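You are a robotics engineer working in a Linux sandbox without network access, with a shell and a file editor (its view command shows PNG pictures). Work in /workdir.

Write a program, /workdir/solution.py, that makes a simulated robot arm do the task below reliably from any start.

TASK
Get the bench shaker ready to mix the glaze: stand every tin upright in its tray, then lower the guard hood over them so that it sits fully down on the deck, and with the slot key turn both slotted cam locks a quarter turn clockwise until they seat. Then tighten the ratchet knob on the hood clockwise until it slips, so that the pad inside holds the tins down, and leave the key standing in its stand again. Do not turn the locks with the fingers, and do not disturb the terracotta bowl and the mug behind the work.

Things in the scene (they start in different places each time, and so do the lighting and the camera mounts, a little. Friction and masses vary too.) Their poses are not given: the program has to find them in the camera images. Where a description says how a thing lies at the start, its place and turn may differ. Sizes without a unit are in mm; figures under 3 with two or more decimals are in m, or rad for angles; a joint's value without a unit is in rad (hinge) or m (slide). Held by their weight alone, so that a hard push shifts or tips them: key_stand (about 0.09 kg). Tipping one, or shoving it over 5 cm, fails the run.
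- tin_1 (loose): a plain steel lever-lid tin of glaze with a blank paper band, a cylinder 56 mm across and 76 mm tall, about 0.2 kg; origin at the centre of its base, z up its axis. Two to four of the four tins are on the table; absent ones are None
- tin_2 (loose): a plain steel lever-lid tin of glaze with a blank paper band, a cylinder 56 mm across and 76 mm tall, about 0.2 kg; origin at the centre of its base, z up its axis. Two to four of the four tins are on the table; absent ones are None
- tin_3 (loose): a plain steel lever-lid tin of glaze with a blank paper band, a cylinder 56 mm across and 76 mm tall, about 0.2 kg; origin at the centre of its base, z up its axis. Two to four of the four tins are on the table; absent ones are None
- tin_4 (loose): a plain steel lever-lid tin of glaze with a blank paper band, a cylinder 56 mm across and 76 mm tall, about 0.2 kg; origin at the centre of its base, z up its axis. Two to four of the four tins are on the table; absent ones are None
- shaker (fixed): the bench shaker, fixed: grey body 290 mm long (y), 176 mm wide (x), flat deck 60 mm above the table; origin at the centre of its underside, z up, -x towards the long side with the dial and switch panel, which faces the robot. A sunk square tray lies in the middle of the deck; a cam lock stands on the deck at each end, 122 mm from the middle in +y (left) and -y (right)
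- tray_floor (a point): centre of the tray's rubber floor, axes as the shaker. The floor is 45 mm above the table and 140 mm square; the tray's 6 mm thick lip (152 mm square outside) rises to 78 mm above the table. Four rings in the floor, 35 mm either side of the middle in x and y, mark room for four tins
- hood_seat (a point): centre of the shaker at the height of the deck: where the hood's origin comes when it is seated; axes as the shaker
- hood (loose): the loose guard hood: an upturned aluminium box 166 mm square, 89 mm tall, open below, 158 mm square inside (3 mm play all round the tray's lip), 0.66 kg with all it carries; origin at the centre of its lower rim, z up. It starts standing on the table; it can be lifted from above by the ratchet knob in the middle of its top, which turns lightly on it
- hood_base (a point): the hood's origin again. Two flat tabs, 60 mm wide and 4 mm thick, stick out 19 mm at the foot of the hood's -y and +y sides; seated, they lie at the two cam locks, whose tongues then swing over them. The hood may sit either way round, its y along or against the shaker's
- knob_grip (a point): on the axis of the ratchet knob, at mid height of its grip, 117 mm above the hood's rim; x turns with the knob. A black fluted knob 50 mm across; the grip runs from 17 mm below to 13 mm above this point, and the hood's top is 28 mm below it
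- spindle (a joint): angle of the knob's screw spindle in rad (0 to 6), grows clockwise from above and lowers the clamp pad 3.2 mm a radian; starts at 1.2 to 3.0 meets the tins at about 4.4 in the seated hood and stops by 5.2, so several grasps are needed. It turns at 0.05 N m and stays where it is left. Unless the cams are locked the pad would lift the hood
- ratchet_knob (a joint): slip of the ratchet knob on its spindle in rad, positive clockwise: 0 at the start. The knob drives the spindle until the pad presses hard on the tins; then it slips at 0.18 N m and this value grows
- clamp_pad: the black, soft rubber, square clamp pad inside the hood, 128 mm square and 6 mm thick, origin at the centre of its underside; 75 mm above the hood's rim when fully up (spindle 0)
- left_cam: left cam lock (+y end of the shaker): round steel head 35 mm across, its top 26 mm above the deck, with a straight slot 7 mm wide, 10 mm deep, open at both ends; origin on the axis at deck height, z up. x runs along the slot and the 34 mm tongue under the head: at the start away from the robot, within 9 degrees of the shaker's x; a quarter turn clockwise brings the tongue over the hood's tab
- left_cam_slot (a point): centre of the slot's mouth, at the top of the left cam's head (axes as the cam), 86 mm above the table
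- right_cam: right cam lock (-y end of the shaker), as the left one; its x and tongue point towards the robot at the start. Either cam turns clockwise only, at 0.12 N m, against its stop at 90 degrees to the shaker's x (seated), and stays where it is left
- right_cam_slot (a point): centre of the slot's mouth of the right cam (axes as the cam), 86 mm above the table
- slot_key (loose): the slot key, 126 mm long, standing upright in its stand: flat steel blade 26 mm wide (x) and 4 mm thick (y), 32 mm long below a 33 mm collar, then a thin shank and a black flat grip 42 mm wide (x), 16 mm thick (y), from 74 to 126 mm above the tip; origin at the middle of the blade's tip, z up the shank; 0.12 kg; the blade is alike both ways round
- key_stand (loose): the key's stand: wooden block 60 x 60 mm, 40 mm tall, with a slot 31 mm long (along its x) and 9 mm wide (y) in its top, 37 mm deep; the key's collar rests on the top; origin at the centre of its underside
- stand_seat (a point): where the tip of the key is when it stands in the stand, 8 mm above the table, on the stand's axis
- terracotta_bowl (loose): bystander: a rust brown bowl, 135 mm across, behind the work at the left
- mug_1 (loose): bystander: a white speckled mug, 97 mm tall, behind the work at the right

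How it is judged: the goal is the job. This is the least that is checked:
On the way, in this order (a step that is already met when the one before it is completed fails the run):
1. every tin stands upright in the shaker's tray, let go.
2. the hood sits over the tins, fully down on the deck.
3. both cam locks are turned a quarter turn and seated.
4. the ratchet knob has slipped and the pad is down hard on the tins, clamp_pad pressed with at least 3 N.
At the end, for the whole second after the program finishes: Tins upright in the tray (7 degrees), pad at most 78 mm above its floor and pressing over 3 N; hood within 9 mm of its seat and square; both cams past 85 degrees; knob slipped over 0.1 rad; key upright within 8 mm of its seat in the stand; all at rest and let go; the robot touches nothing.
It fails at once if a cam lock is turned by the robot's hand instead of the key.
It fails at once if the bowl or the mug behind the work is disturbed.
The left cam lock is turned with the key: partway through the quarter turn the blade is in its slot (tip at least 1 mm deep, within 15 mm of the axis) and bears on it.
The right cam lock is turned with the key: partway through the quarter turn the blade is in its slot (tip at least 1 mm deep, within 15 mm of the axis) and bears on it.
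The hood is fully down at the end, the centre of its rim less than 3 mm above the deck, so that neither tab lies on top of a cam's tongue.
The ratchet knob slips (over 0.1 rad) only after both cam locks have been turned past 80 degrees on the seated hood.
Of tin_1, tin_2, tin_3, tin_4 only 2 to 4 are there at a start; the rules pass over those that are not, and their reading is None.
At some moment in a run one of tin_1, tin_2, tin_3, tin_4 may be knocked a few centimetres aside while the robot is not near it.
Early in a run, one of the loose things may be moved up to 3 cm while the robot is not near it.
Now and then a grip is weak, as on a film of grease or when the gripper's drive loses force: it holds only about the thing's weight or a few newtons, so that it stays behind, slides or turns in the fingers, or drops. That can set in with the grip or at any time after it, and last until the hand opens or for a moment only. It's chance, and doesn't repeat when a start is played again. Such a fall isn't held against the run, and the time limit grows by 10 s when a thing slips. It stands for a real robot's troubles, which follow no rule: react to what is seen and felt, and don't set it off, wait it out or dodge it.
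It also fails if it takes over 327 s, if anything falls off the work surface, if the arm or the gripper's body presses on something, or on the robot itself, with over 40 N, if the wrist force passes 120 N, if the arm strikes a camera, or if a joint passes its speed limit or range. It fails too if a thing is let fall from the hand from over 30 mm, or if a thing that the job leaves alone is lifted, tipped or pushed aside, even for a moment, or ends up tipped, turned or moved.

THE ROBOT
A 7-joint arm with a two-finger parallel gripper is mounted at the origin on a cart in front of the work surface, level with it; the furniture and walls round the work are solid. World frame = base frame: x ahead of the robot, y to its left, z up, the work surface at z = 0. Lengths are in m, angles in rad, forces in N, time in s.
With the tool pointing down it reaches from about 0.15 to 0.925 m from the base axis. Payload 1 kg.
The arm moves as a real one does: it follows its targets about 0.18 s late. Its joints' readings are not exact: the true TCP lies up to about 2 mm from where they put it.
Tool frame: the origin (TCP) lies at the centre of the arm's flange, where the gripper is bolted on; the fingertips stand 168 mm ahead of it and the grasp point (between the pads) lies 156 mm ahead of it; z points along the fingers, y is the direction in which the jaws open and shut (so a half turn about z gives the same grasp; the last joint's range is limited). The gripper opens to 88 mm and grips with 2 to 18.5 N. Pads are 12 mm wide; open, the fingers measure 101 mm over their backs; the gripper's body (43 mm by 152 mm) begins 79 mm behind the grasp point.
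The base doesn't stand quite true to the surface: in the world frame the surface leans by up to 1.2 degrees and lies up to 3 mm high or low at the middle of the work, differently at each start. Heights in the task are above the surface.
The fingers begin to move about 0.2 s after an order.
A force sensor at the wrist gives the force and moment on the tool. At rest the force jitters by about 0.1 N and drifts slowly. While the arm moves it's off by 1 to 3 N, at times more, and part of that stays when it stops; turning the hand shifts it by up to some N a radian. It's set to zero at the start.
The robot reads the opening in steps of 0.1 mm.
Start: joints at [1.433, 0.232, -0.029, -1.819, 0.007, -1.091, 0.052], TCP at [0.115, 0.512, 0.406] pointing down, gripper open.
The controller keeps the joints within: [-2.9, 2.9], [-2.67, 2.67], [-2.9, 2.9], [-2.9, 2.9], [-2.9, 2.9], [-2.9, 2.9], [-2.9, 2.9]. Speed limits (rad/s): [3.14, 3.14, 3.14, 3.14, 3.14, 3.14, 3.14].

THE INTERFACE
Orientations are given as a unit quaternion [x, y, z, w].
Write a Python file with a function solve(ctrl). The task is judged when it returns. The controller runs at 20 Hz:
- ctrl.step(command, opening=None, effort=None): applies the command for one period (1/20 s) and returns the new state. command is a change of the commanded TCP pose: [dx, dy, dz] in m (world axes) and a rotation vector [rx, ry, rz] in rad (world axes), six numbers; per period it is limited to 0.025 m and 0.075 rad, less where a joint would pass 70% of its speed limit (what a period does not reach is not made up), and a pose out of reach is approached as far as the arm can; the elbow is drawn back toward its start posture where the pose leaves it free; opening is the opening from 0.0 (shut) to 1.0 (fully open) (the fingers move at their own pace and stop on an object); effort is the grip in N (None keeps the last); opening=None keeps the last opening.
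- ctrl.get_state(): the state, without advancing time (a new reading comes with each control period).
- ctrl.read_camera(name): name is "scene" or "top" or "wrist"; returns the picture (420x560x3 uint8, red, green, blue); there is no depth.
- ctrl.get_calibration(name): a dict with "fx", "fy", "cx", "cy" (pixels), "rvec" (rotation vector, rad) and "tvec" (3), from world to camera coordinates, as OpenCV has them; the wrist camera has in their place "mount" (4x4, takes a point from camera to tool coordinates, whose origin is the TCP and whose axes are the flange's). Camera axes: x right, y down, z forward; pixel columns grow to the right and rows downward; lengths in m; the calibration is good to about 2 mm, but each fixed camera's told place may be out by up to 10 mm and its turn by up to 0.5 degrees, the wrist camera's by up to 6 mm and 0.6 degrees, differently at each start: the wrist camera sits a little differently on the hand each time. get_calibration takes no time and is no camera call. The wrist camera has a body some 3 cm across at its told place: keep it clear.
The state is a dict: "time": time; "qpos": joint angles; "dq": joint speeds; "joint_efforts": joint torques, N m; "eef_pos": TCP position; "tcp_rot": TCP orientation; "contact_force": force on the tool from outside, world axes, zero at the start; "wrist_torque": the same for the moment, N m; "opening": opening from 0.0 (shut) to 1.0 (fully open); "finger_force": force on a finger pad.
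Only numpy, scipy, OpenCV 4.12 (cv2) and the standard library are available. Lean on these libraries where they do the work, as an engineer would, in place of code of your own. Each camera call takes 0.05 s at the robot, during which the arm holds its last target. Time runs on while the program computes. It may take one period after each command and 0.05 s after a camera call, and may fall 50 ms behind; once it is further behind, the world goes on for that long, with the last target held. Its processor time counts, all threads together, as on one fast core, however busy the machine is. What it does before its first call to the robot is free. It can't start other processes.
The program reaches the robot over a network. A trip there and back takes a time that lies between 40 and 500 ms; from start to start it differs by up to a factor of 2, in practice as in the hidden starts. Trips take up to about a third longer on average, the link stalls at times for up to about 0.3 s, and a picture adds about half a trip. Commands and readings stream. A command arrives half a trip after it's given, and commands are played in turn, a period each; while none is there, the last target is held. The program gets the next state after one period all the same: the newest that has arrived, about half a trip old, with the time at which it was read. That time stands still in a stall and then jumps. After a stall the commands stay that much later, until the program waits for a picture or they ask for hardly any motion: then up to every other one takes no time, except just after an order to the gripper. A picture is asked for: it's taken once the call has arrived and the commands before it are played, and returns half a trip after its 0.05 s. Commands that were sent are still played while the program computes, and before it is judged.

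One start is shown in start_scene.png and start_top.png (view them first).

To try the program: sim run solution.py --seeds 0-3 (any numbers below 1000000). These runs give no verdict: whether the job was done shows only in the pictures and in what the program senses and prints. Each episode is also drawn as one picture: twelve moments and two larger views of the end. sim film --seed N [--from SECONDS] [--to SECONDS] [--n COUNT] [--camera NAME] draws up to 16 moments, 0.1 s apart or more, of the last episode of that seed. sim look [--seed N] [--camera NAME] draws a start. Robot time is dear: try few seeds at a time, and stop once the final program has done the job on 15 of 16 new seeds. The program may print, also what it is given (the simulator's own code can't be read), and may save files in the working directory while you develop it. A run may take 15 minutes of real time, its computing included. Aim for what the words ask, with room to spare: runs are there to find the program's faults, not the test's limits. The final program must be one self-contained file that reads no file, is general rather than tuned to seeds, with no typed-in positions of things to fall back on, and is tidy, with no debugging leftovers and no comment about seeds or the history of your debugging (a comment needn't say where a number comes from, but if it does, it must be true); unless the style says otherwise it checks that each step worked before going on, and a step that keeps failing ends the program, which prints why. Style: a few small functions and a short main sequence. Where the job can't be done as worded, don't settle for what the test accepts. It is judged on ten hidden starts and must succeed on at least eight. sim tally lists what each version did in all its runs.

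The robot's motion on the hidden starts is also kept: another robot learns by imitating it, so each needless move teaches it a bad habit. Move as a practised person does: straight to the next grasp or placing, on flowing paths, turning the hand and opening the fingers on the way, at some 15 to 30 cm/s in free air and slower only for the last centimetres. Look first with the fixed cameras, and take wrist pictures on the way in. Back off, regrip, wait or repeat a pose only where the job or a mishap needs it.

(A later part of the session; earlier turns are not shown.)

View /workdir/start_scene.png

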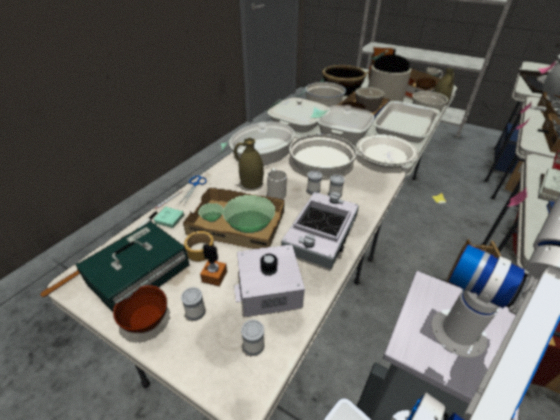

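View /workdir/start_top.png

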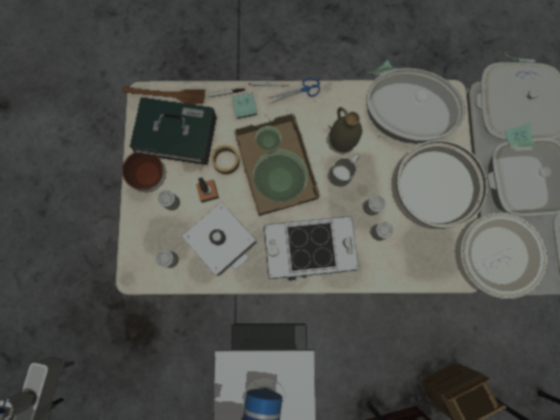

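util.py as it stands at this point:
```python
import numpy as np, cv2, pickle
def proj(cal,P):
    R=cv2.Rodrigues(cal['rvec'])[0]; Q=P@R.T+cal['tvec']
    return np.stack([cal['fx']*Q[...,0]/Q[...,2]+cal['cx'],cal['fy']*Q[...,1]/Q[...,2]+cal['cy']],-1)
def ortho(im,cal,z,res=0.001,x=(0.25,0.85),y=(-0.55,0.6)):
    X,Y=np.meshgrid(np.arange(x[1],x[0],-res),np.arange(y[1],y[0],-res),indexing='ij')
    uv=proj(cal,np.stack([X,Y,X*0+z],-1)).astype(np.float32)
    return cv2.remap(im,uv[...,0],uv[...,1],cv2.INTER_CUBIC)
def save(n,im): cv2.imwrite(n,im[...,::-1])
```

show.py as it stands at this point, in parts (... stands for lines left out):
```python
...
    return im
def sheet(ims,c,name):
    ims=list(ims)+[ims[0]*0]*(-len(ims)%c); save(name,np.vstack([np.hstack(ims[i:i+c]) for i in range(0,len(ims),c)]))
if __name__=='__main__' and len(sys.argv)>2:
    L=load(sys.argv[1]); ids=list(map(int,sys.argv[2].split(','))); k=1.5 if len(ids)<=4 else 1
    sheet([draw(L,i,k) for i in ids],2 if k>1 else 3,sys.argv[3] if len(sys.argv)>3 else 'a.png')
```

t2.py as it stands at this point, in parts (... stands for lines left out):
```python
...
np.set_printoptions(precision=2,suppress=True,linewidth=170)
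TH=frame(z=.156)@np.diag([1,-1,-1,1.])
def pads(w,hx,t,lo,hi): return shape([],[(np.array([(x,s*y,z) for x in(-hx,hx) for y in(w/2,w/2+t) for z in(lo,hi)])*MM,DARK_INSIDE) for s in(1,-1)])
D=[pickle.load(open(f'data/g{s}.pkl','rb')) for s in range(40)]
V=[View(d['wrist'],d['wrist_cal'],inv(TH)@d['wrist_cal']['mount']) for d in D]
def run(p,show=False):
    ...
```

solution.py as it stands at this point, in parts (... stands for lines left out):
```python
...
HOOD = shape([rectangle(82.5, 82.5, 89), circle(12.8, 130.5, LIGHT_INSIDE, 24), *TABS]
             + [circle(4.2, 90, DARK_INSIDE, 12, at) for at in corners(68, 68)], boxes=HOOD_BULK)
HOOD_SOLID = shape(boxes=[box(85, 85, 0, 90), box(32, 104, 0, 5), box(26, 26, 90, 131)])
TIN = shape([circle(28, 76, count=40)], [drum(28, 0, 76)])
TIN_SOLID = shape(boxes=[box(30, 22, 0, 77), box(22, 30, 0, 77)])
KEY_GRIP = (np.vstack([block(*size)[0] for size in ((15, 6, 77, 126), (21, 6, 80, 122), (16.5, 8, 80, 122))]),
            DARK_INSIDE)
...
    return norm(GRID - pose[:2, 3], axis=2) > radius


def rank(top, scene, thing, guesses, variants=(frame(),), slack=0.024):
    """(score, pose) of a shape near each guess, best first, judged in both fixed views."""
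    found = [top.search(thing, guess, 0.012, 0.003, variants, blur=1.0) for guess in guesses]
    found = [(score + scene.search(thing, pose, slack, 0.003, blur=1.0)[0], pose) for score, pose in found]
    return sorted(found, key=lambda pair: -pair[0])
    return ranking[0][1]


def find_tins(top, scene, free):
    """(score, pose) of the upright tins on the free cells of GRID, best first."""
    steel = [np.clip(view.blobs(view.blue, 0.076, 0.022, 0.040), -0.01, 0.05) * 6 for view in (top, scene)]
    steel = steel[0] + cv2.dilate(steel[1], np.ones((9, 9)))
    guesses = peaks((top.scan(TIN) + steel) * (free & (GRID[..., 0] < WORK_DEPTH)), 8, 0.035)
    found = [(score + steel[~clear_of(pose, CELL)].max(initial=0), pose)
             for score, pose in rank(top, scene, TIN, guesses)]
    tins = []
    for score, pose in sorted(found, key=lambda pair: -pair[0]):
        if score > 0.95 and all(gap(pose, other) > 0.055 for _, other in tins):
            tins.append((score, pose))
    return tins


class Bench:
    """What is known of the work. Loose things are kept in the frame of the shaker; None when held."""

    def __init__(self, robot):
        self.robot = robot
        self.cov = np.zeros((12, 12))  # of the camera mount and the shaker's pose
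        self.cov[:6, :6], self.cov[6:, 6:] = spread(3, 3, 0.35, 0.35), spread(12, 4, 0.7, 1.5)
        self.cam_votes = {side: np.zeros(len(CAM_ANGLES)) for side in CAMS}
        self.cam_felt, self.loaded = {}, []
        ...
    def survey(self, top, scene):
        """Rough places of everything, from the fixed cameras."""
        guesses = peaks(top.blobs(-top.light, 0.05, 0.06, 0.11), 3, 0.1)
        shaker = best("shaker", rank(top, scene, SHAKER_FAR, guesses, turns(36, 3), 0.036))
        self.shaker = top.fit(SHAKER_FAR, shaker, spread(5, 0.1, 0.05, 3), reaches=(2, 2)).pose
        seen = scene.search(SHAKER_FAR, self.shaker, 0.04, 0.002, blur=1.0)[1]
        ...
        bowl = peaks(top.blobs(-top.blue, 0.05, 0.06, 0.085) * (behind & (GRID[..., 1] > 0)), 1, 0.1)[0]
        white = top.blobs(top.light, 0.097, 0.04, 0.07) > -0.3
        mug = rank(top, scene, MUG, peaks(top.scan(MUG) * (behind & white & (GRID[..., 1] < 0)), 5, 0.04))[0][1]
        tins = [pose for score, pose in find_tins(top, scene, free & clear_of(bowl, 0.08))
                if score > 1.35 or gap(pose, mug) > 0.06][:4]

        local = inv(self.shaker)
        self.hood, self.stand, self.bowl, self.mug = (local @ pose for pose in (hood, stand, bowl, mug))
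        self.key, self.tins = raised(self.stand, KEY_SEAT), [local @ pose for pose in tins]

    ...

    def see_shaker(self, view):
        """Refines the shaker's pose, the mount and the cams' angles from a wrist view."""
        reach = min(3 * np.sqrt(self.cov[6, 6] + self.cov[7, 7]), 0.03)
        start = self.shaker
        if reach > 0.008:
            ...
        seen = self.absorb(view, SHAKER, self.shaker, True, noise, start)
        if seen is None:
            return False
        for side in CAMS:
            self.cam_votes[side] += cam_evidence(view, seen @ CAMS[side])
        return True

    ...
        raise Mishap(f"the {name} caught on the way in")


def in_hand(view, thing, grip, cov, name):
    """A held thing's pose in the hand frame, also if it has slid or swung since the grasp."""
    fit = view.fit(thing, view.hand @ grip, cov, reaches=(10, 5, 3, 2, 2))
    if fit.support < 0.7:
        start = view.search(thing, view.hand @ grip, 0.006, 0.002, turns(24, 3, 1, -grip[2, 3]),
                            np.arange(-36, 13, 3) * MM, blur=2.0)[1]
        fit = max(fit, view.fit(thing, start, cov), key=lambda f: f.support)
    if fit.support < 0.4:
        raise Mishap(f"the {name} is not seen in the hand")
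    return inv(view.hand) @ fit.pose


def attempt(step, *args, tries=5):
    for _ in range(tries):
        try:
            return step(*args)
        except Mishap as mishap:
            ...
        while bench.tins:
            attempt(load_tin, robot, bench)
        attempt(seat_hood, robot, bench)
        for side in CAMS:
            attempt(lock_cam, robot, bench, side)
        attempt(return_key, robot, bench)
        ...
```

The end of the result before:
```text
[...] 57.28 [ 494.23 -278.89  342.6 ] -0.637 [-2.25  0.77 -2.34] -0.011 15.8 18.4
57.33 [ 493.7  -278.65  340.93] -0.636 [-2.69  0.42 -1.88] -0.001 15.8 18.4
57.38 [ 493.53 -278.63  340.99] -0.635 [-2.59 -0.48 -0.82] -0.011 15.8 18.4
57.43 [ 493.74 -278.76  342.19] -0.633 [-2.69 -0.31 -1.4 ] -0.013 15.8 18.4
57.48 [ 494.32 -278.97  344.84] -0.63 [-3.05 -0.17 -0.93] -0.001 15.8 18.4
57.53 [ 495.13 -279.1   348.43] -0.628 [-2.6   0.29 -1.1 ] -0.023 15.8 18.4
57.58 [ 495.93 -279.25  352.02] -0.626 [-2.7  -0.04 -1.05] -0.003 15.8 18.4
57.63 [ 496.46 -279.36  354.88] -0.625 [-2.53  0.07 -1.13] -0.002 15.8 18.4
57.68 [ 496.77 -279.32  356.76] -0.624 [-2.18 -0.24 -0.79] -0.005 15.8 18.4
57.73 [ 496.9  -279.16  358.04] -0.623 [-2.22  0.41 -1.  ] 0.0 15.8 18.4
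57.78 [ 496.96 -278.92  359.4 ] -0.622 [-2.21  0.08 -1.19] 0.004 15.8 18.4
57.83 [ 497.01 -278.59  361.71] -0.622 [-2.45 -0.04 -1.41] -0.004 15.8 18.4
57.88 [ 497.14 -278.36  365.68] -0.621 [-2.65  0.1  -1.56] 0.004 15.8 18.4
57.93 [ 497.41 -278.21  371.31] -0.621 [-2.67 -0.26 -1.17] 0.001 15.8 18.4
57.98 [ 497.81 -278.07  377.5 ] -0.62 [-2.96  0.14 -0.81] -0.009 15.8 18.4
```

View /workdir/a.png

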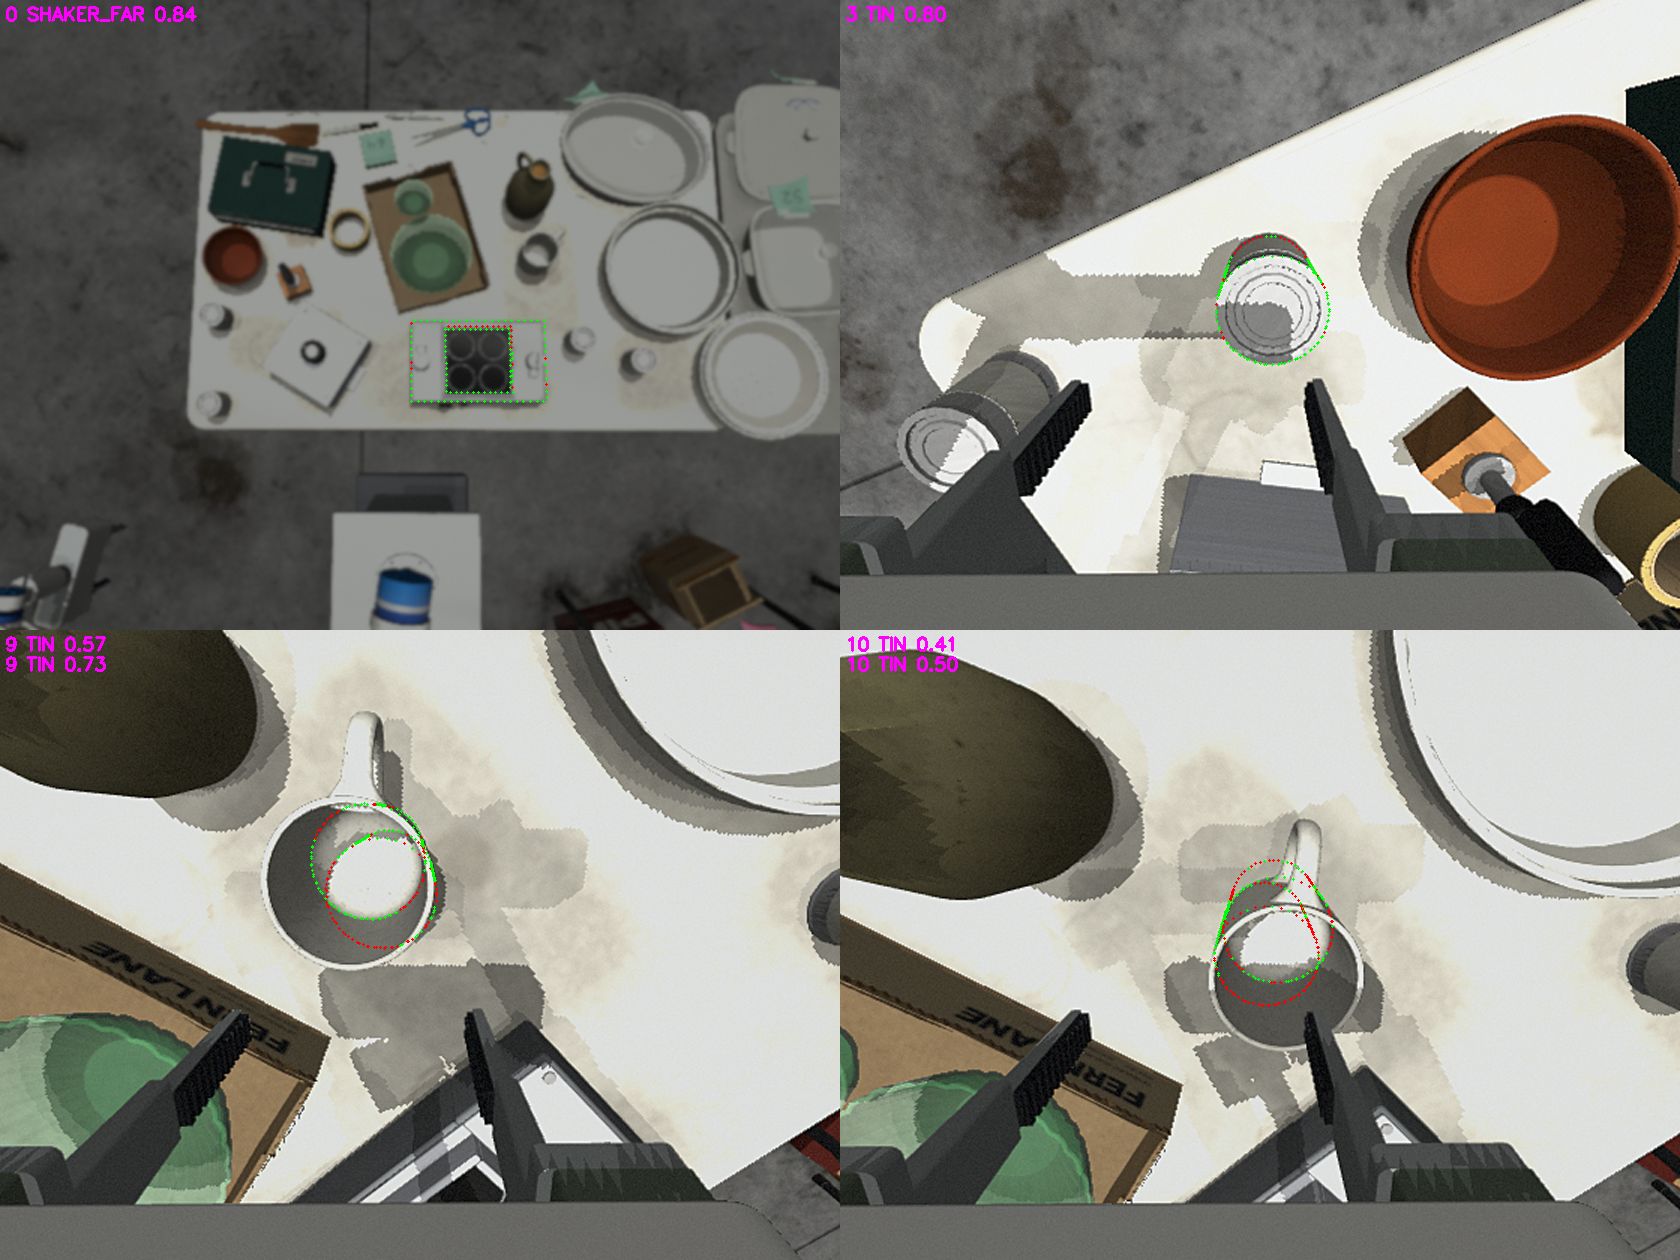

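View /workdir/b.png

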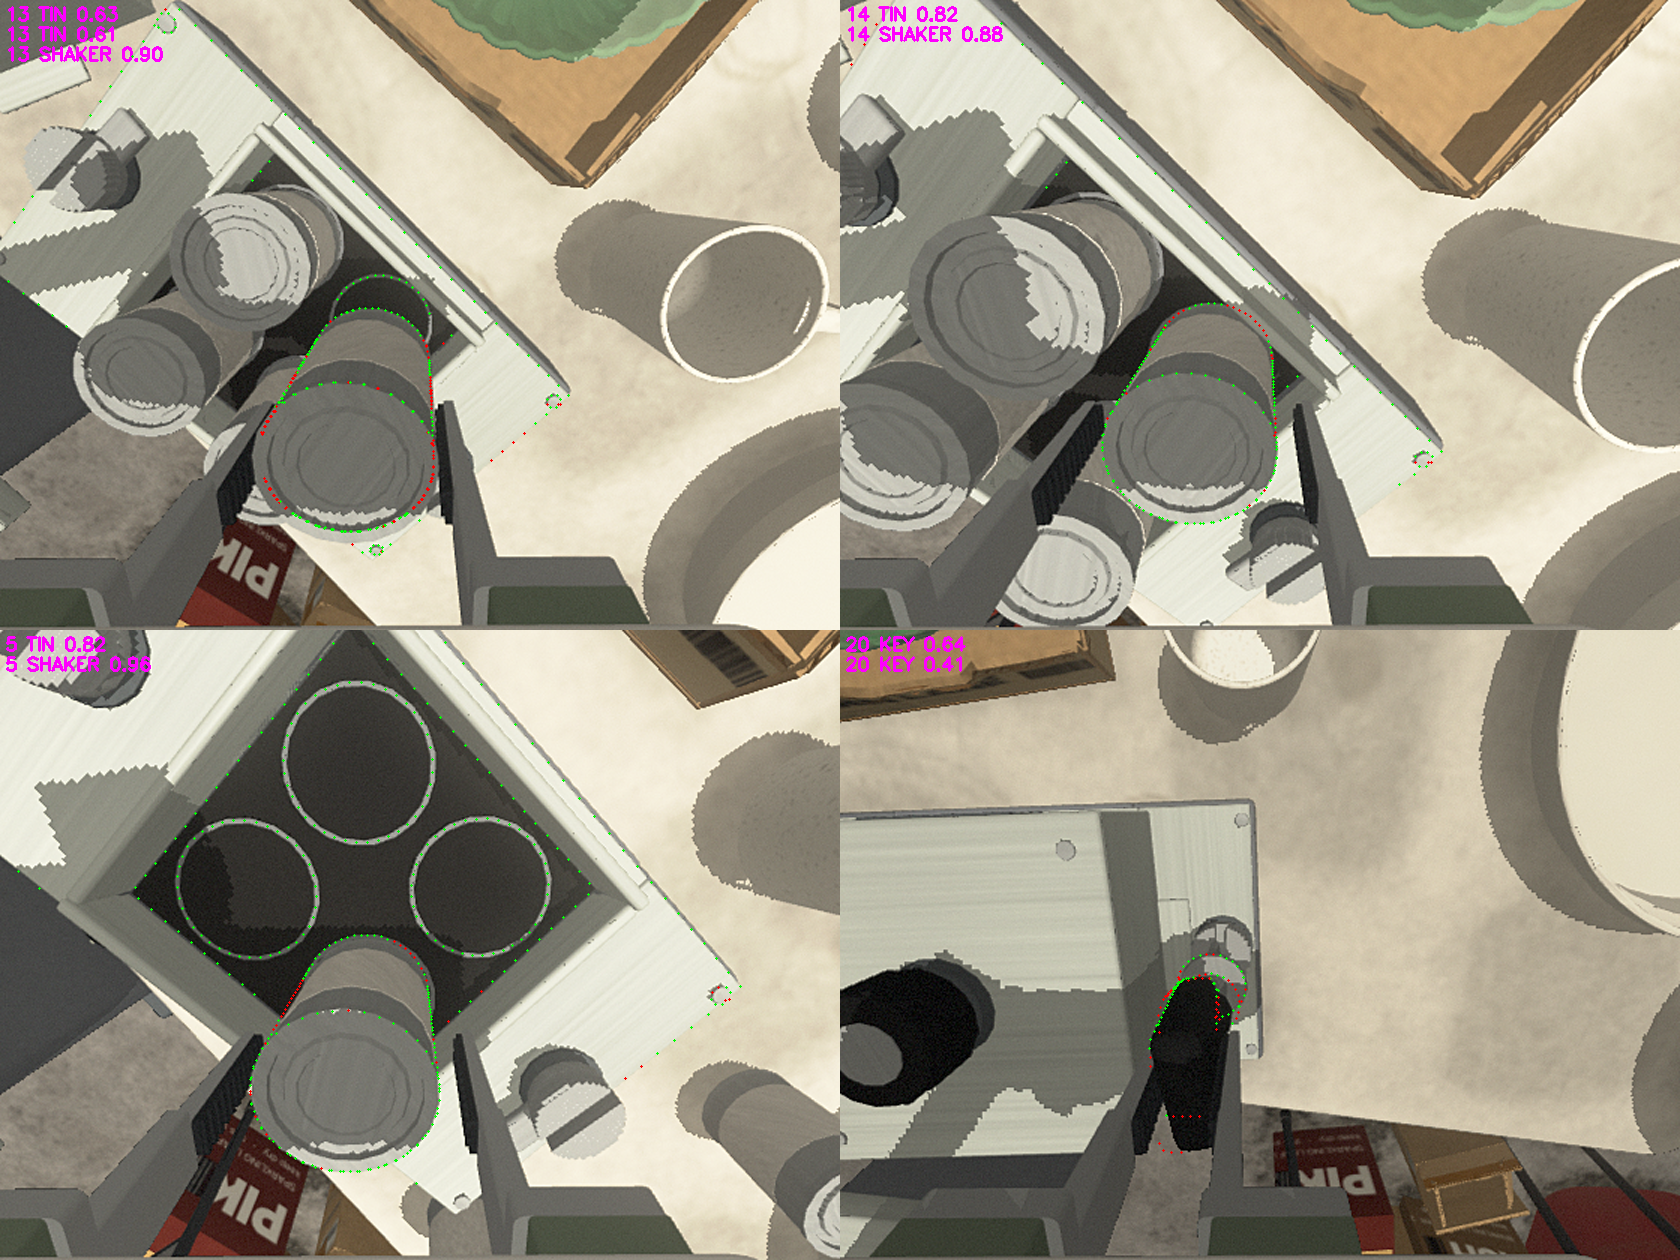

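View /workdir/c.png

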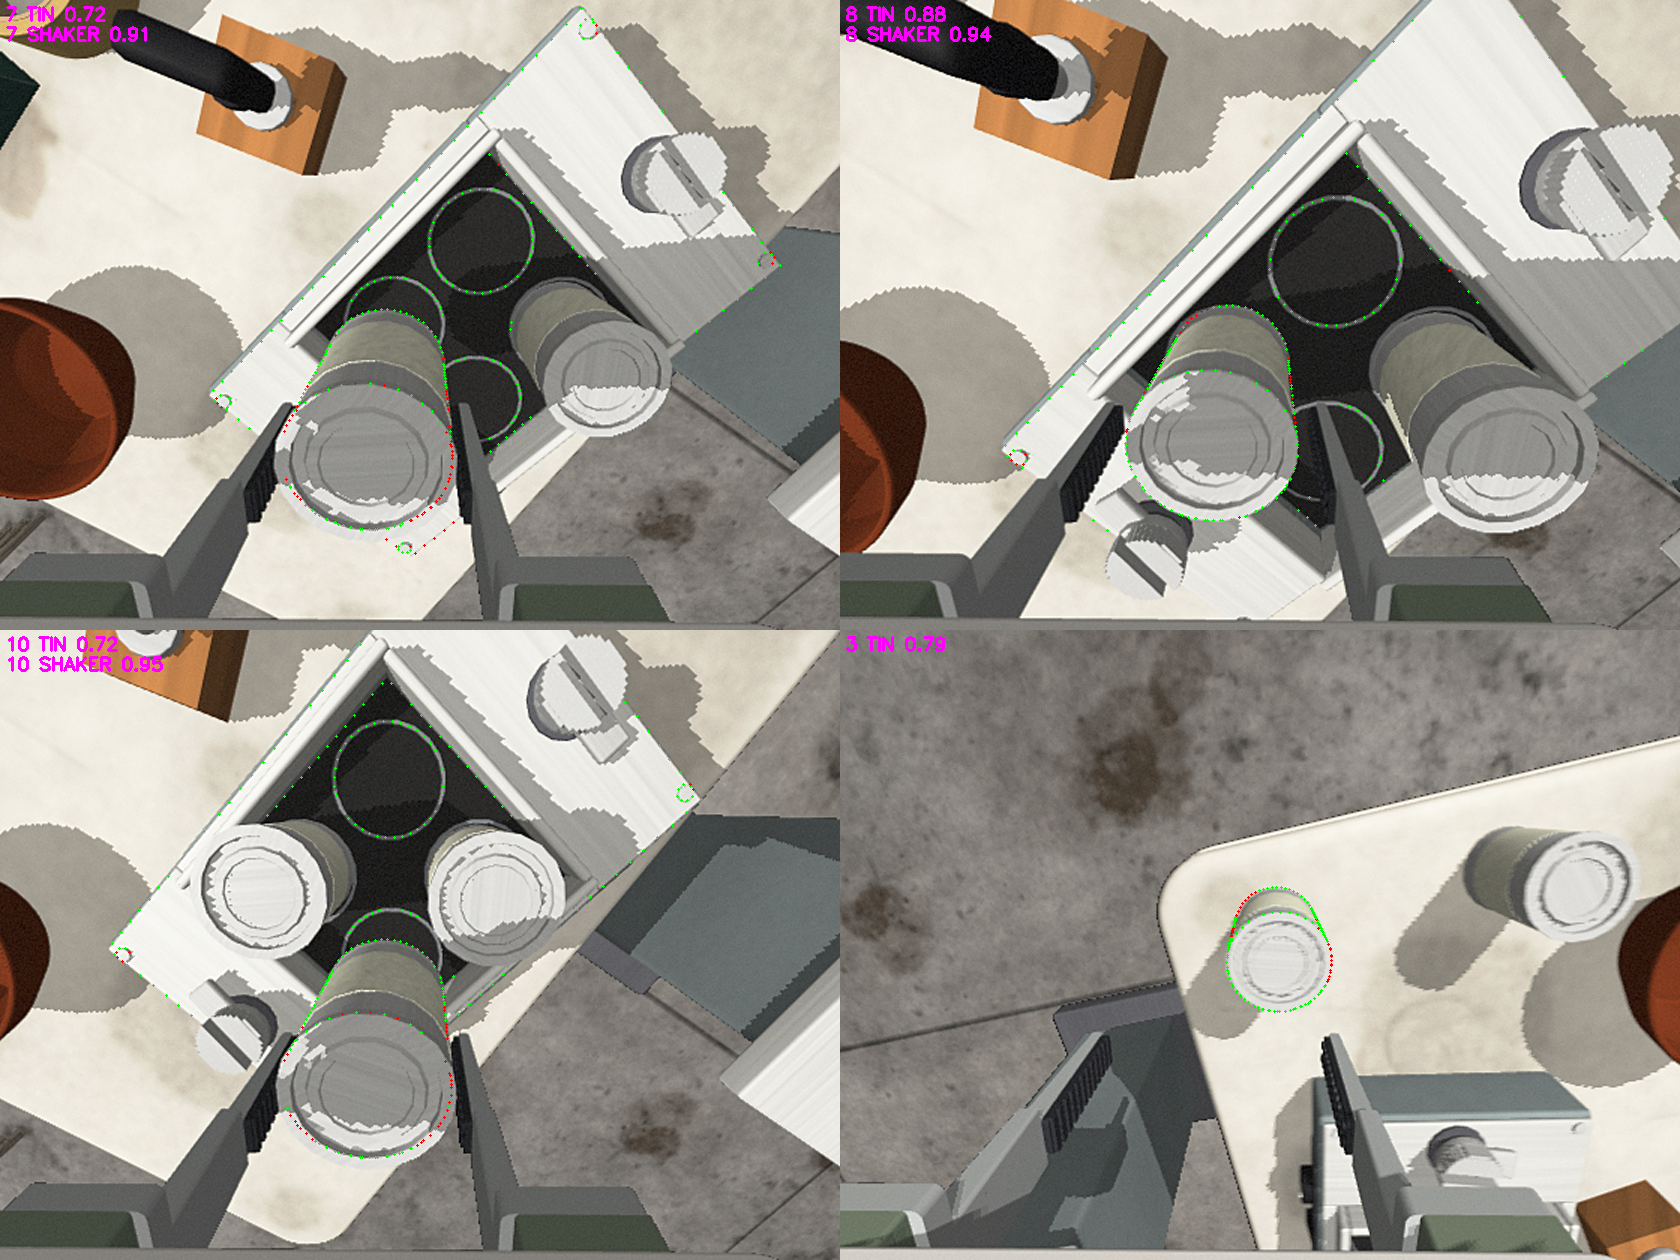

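```bash
cd /workdir; python3 - <<'E'
s=open('p1.py').read()
s=s.replace('''TIN = shape([circle(28, 76, count=40)], [drum(28, 0, 76)])
''','''TIN_FAR = shape([circle(28, 76, count=40)], [drum(28, 0, 76)])
TIN = shape([TIN_FAR.edges, circle(23.2, 75.5), circle(14.6, 75.5, count=20)], TIN_FAR.hulls)
''')
open('p1.py','w').write(s)

s=open('p3.py').read()
a=s.index("def find_tins"); b=s.index("class Bench")
s=s[:a]+'''def find_tins(top, scene, free):
    """Poses of the upright tins on the free cells of GRID, surest first."""
    steel = [np.clip(view.blobs(view.blue, 0.076, 0.022, 0.040), -0.01, 0.05) * 6 for view in (top, scene)]
    steel = steel[0] + cv2.dilate(steel[1], np.ones((9, 9)))
    guesses = peaks((top.scan(TIN_FAR) + steel) * (free & (GRID[..., 0] < WORK_DEPTH)), 8, 0.035)
    found = [(score + steel[~clear_of(pose, CELL)].max(initial=0), pose)
             for score, pose in rank(top, scene, TIN_FAR, guesses)
             if score > rank(top, scene, MUG, [pose], reach=0.021)[0][0]]
    tins = []
    for score, pose in sorted(found, key=lambda pair: -pair[0]):
        if score > 0.95 and all(gap(pose, other) > 0.06 for other in tins):
            tins.append(pose)
    return tins


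'''+s[b:]
s=s.replace("variants=(frame(),), slack=0.024):","variants=(frame(),), reach=0.012, slack=0.024):").replace("guess, 0.012, 0.003, variants","guess, reach, 0.003, variants").replace("turns(36, 3), 0.036)","turns(36, 3), slack=0.036)")
a=s.index("        tins = [pose for score"); b=s.index("        local = inv(self.shaker)\n")
s=s[:a]+"        tins = find_tins(top, scene, free & clear_of(bowl, 0.08))\n\n"+s[b:]
a=s.index("        reach = min(3"); b=s.index("        for side in CAMS:\n            self.cam_votes")
s=s[:a]+'''        start, before, first = self.shaker, self.shaker, self.cov[6, 6] > 0.008 ** 2
        if first:
            start = view.search(SHAKER, start, 0.033, 0.003, turns(6, 2), blur=2.5)[1]
            start = view.search(SHAKER, start, 0.004, 0.001, turns(2, 1))[1]
        lever = adjoint(inv(self.shaker) @ view.hand)
        noise = lever @ (view.doubt + spread(0.25, 0.25, 0.03, 0.05)) @ lever.T
        seen = self.absorb(view, SHAKER, self.shaker, True, noise, start)
        if seen is None:
            return False
        if first:  # the fixed cameras' offset carries over to the rest, the shaker's turn does not
            back = frame(yaw=yaw_of(inv(self.shaker) @ before))
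            self.tins = [back @ tin for tin in self.tins]
            for name in ("hood", "stand", "key", "bowl", "mug"):
                setattr(self, name, back @ getattr(self, name))
'''+s[b:]
s=s.replace("spread(12, 4, 0.7, 1.5)","spread(12, 4, 0.7, 2.5)")
open('p3.py','w').write(s)

s=open('p4.py').read()
a=s.index("def in_hand"); b=s.index("def attempt")
s=s[:a]+'''def in_hand(view, thing, grip, cov, name):
    """A held thing's pose in the hand frame, also if it has slid or swung since the grasp."""
    fits, slides = [], np.arange(-33, 10, 1.5) * MM
    for variants in ([frame()], turns(24, 2, 1, -grip[2, 3]), turns(24, 2)):
        start = view.search(thing, view.hand @ grip, 0.005, 0.00125, variants, slides)[1]
        fits.append(view.fit(thing, start, cov, reaches=(4, 3, 2, 2)))
        if fits[-1].support > 0.7:
            break
    fit = max(fits, key=lambda f: f.support)
    if fit.support < 0.45:
        raise Mishap(f"the {name} is not seen in the hand")
    return inv(view.hand) @ fit.pose


'''+s[b:]
open('p4.py','w').write(s)
E
cat p0.py p1.py p2.py p3.py p4.py > solution.py
cat > t5.py <<'E'
exec(open('show.py').read().split("if __name__")[0])
import time
N=[2,4,3,3,2,2,3,3,3,3,2,4,4,2,4,2,4,2,4,4,3,4,4,2,4,2,4,2,4,4,2,3,3,4,3,4,4,4,3,3]
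def fixed(d,n):
    c=d[n+'_cal']; return View(d[n],c,inv(from_twist(np.r_[c['tvec'],c['rvec']])))
ims=[]
from util import ortho
for s in range(40):
    d=pickle.load(open(f'data/g{s}.pkl','rb')); b=Bench.__new__(Bench); top,sc=fixed(d,'top'),fixed(d,'scene'); t=time.time(); b.survey(top,sc); t=time.time()-t
    T=[b.shaker@x for x in b.tins]
    print(s,N[s],len(T),'OK' if N[s]==len(T) else 'BAD',np.array([rank(top,sc,TIN_FAR,[p])[0][0]-rank(top,sc,MUG,[p],reach=.021)[0][0] for p in T+[b.shaker@b.mug]]),(b.shaker@b.mug)[:2,3],round(t,2))
E
python3 t5.py
cat > t6.py <<'E'
exec(open('show.py').read().split("if __name__")[0])
for s in (1,11,24):
    L=load(s); done=set()
    for f in L['fits']:
        if f['name']=='TIN' and f['pic'] not in done:
            done.add(f['pic']); v=view(L,f); h=(inv(f['hand'])@f['pose'])[2,3]
            if h>-.1:
                g=in_hand(v,TIN,frame(z=-.058),spread(3,3,1,1),''); e=v.visible_edges(TIN,v.hand@g); o,fo,_=v.snap(e,v.hand@g,2); r=norm(e[:,:2],axis=1)
                print(s,f['pic'],to_twist(g)/MM,np.mean(fo&(abs(o)<1)).round(2),[np.percentile(o[abs(r-x)<1e-4],[25,50,75]).round(1) for x in(.0232,.0146)])
            else:
                sc,st=v.search(TIN,f['pose'],.025,.0025,blur=2.); ft=v.fit(TIN,st,spread(5,3,.2,1)); print(s,f['pic'],'table',round(sc,2),ft.support.round(2),'far',round(v.search(TIN_FAR,f['pose'],.025,.0025,blur=2.)[0],2),'mug',round(v.search(MUG,f['pose'],.03,.0025,blur=2.)[0],2))
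E
python3 t6.py; python3 show.py 1 24,25,26,15
```

View /workdir/a.png

```text
0 2 2 OK [ 0.67  0.69 -0.05] [ 0.7  -0.29] 0.32
1 4 4 OK [ 0.67  0.72  0.42  0.57 -0.33] [ 0.65 -0.24] 0.31
2 3 3 OK [ 0.54  0.52  0.59 -0.  ] [ 0.7  -0.24] 0.31
3 3 3 OK [ 0.87  0.88  0.83 -0.48] [ 0.7  -0.26] 0.32
4 2 2 OK [ 0.79  0.86 -0.49] [ 0.72 -0.24] 0.32
5 2 2 OK [ 0.6   0.36 -0.23] [ 0.65 -0.31] 0.32
6 3 3 OK [ 0.5   0.54  0.37 -0.49] [ 0.69 -0.28] 0.32
7 3 3 OK [ 0.91  0.43  0.66 -0.29] [ 0.68 -0.27] 0.32
8 3 3 OK [ 0.75  0.77  0.61 -0.34] [ 0.68 -0.29] 0.31
9 3 3 OK [ 0.69  0.44  0.31 -0.55] [ 0.71 -0.24] 0.33
10 2 2 OK [ 0.92  0.73 -0.12] [ 0.71 -0.28] 0.35
11 4 4 OK [ 0.78  0.42  0.57  0.52 -0.26] [ 0.82 -0.01] 0.36
12 4 4 OK [ 0.67  0.43  0.6   0.65 -0.47] [ 0.68 -0.26] 0.43
13 2 2 OK [ 0.4   0.42 -0.13] [ 0.68 -0.28] 0.43
14 4 4 OK [ 0.63  0.74  0.37  0.22 -0.08] [ 0.83 -0.  ] 0.44
15 2 2 OK [ 0.6   0.73 -0.41] [ 0.71 -0.3 ] 0.41
16 4 4 OK [ 0.52  0.36  0.52  0.52 -0.67] [ 0.7  -0.26] 0.42
17 2 2 OK [ 0.63  0.6  -0.51] [ 0.68 -0.23] 0.42
18 4 4 OK [ 0.49  0.72  0.84  0.85 -0.28] [ 0.71 -0.25] 0.42
19 4 4 OK [ 0.76  0.69  0.68  0.54 -0.22] [ 0.71 -0.29] 0.4
20 3 3 OK [0.72 0.45 0.73 0.01] [ 0.69 -0.28] 0.43
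21 4 4 OK [ 0.68  0.72  0.51  0.32 -0.28] [ 0.73 -0.25] 0.42
22 4 4 OK [ 0.77  0.72  0.63  0.57 -0.33] [ 0.67 -0.28] 0.43
23 2 2 OK [ 0.28  0.54 -0.26] [ 0.68 -0.28] 0.4
24 4 4 OK [ 0.44  0.42  0.28  0.05 -0.31] [ 0.68 -0.04] 0.42
25 2 2 OK [ 0.7   0.73 -0.24] [ 0.82 -0.01] 0.41
26 4 4 OK [ 0.6   0.67  0.74  0.47 -0.14] [ 0.68 -0.25] 0.43
27 2 2 OK [ 0.65  0.59 -0.55] [ 0.73 -0.26] 0.41
28 4 4 OK [ 0.61  0.32  0.46  0.46 -0.5 ] [ 0.64 -0.25] 0.41
29 4 4 OK [ 0.9   0.92  0.56  0.79 -0.2 ] [ 0.68 -0.27] 0.41
30 2 2 OK [ 0.35  0.32 -0.45] [ 0.68 -0.24] 0.41
31 3 4 BAD [ 0.71  0.47  0.34  0.32 -0.36] [ 0.7  -0.05] 0.41
32 3 3 OK [ 0.53  0.71  0.6  -0.53] [ 0.72 -0.27] 0.41
33 4 4 OK [ 0.68  0.54  0.66  0.39 -0.31] [ 0.65 -0.28] 0.4
34 3 3 OK [ 0.71  0.7   0.21 -0.54] [ 0.7  -0.26] 0.43
35 4 4 OK [ 0.79  0.66  0.68  0.74 -0.26] [ 0.78 -0.38] 0.42
36 4 4 OK [ 0.73  0.79  0.72  0.45 -0.57] [ 0.7  -0.25] 0.41
37 4 4 OK [ 0.61  0.95  0.78  0.7  -0.35] [ 0.72 -0.23] 0.38
38 3 3 OK [ 0.71  0.67  0.76 -0.42] [ 0.7  -0.26] 0.37
39 3 3 OK [ 0.86  0.69  0.76 -0.46] [ 0.72 -0.3 ] 0.4
1 3 table 0.63 0.53 far 0.77 mug 0.35
1 4 [ -0.83   1.   -57.08   6.64   5.45   8.44] 0.79 [array([0. , 0.3, 1.2]), array([0. , 0.2, 0.5])]
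1 5 [  1.03  -0.34 -56.43 -12.75  -2.14   2.78] 0.75 [array([0. , 0.1, 0.7]), array([-0. ,  0. ,  0.2])]
1 6 table 0.64 0.85 far 0.86 mug 0.36
1 7 [  0.66   0.62 -56.02   0.82   4.89   5.64] 0.79 [array([0. , 0.8, 1. ]), array([-0.3,  0. ,  0.3])]
1 8 [  1.69  -0.49 -56.95 -10.17 -11.73  -1.33] 0.73 [array([0. , 0.6, 0.9]), array([-0.3, -0. ,  0.2])]
1 9 table 0.67 0.96 far 0.87 mug 0.32
1 10 [ -0.44  -0.51 -56.94  -5.5   -0.32   8.62] 0.81 [array([0. , 0.7, 1. ]), array([-0.2, -0. ,  0.4])]
1 11 [  1.55   0.73 -57.5    4.25 -18.01  -0.97] 0.79 [array([0. , 0.3, 0.9]), array([-0. ,  0.2,  0.5])]
1 12 table 0.66 0.94 far 0.86 mug 0.35
1 13 [ -0.94  -0.37 -57.81  -4.93  -1.03 -68.05] 0.77 [array([0. , 0.3, 1. ]), array([0. , 0.1, 0.5])]
1 14 [ -1.53   0.23 -67.33  -0.64  -6.85  -4.49] 0.73 [array([0. , 0.3, 0.9]), array([-0.3,  0. ,  0.3])]
11 3 table 0.59 0.73 far 0.73 mug 0.38
11 4 [ -1.72  -0.46 -59.6  -12.54   4.78   5.56] 0.9 [array([0.2, 0.7, 0.9]), array([-0.2,  0. ,  0.5])]
11 5 [ -1.45   0.88 -60.33   1.72  -2.75   0.61] 0.87 [array([0.5, 0.7, 0.9]), array([-0.5, -0.1,  0.1])]
11 6 table 0.63 0.89 far 0.75 mug 0.34
11 7 [ -1.79   0.5  -64.43   3.9  -17.13   0.48] 0.57 [array([0. , 0. , 0.3]), array([0. , 0. , 0.6])]
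11 8 [ -0.43  -1.94 -65.87 -15.93   9.08   2.74] 0.82 [array([0. , 0.5, 0.8]), array([-0.3,  0. ,  0.4])]
11 9 table 0.61 0.78 far 0.76 mug 0.27
11 10 [  -0.6    -0.19  -58.51   -4.     -1.06 -107.74] 0.83 [array([0. , 0.6, 1. ]), array([-0. ,  0. ,  0.3])]
11 11 [ -3.38   0.27 -77.29   9.35  23.91  -1.51] 0.59 [array([-0.8,  0. ,  0.4]), array([-1.1,  0. ,  0. ])]
11 12 table 0.68 0.83 far 0.79 mug 0.31
11 13 [  0.08  -0.03 -56.77  -1.19   1.13 275.52] 0.9 [array([0.2, 0.7, 1. ]), array([-0.4,  0. ,  0.3])]
11 14 [ -1.65   0.57 -58.62  -5.03   7.56   2.59] 0.83 [array([0.2, 0.7, 1. ]), array([-0. ,  0. ,  0.7])]
24 3 table 0.57 0.93 far 0.67 mug 0.28
24 4 [  2.7    1.16 -54.3    8.93 -23.76  -6.74] 0.83 [array([0. , 0.8, 0.9]), array([-0.1,  0. ,  0.6])]
24 5 [  2.62   1.52 -55.57   7.73 -24.83  -2.91] 0.83 [array([0. , 0.8, 0.9]), array([-0.2, -0. ,  0.5])]
24 6 table 0.67 0.91 far 0.84 mug 0.34
24 7 [  0.2    0.75 -56.73   0.85  -0.69  -2.64] 0.82 [array([0. , 0.7, 1.1]), array([-0.1,  0. ,  0.2])]
24 8 [ -0.33   0.09 -57.94   3.1   -3.33  -2.7 ] 0.88 [array([0.4, 0.7, 0.9]), array([-0.1,  0. ,  0.3])]
24 9 table 0.65 0.55 far 0.69 mug 0.66
24 10 table 0.48 0.46 far 0.51 mug 0.56
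24 11 table 0.51 0.53 far 0.51 mug 0.54
24 12 table 0.48 0.51 far 0.51 mug 0.51
24 13 table 0.5 0.5 far 0.52 mug 0.55
```

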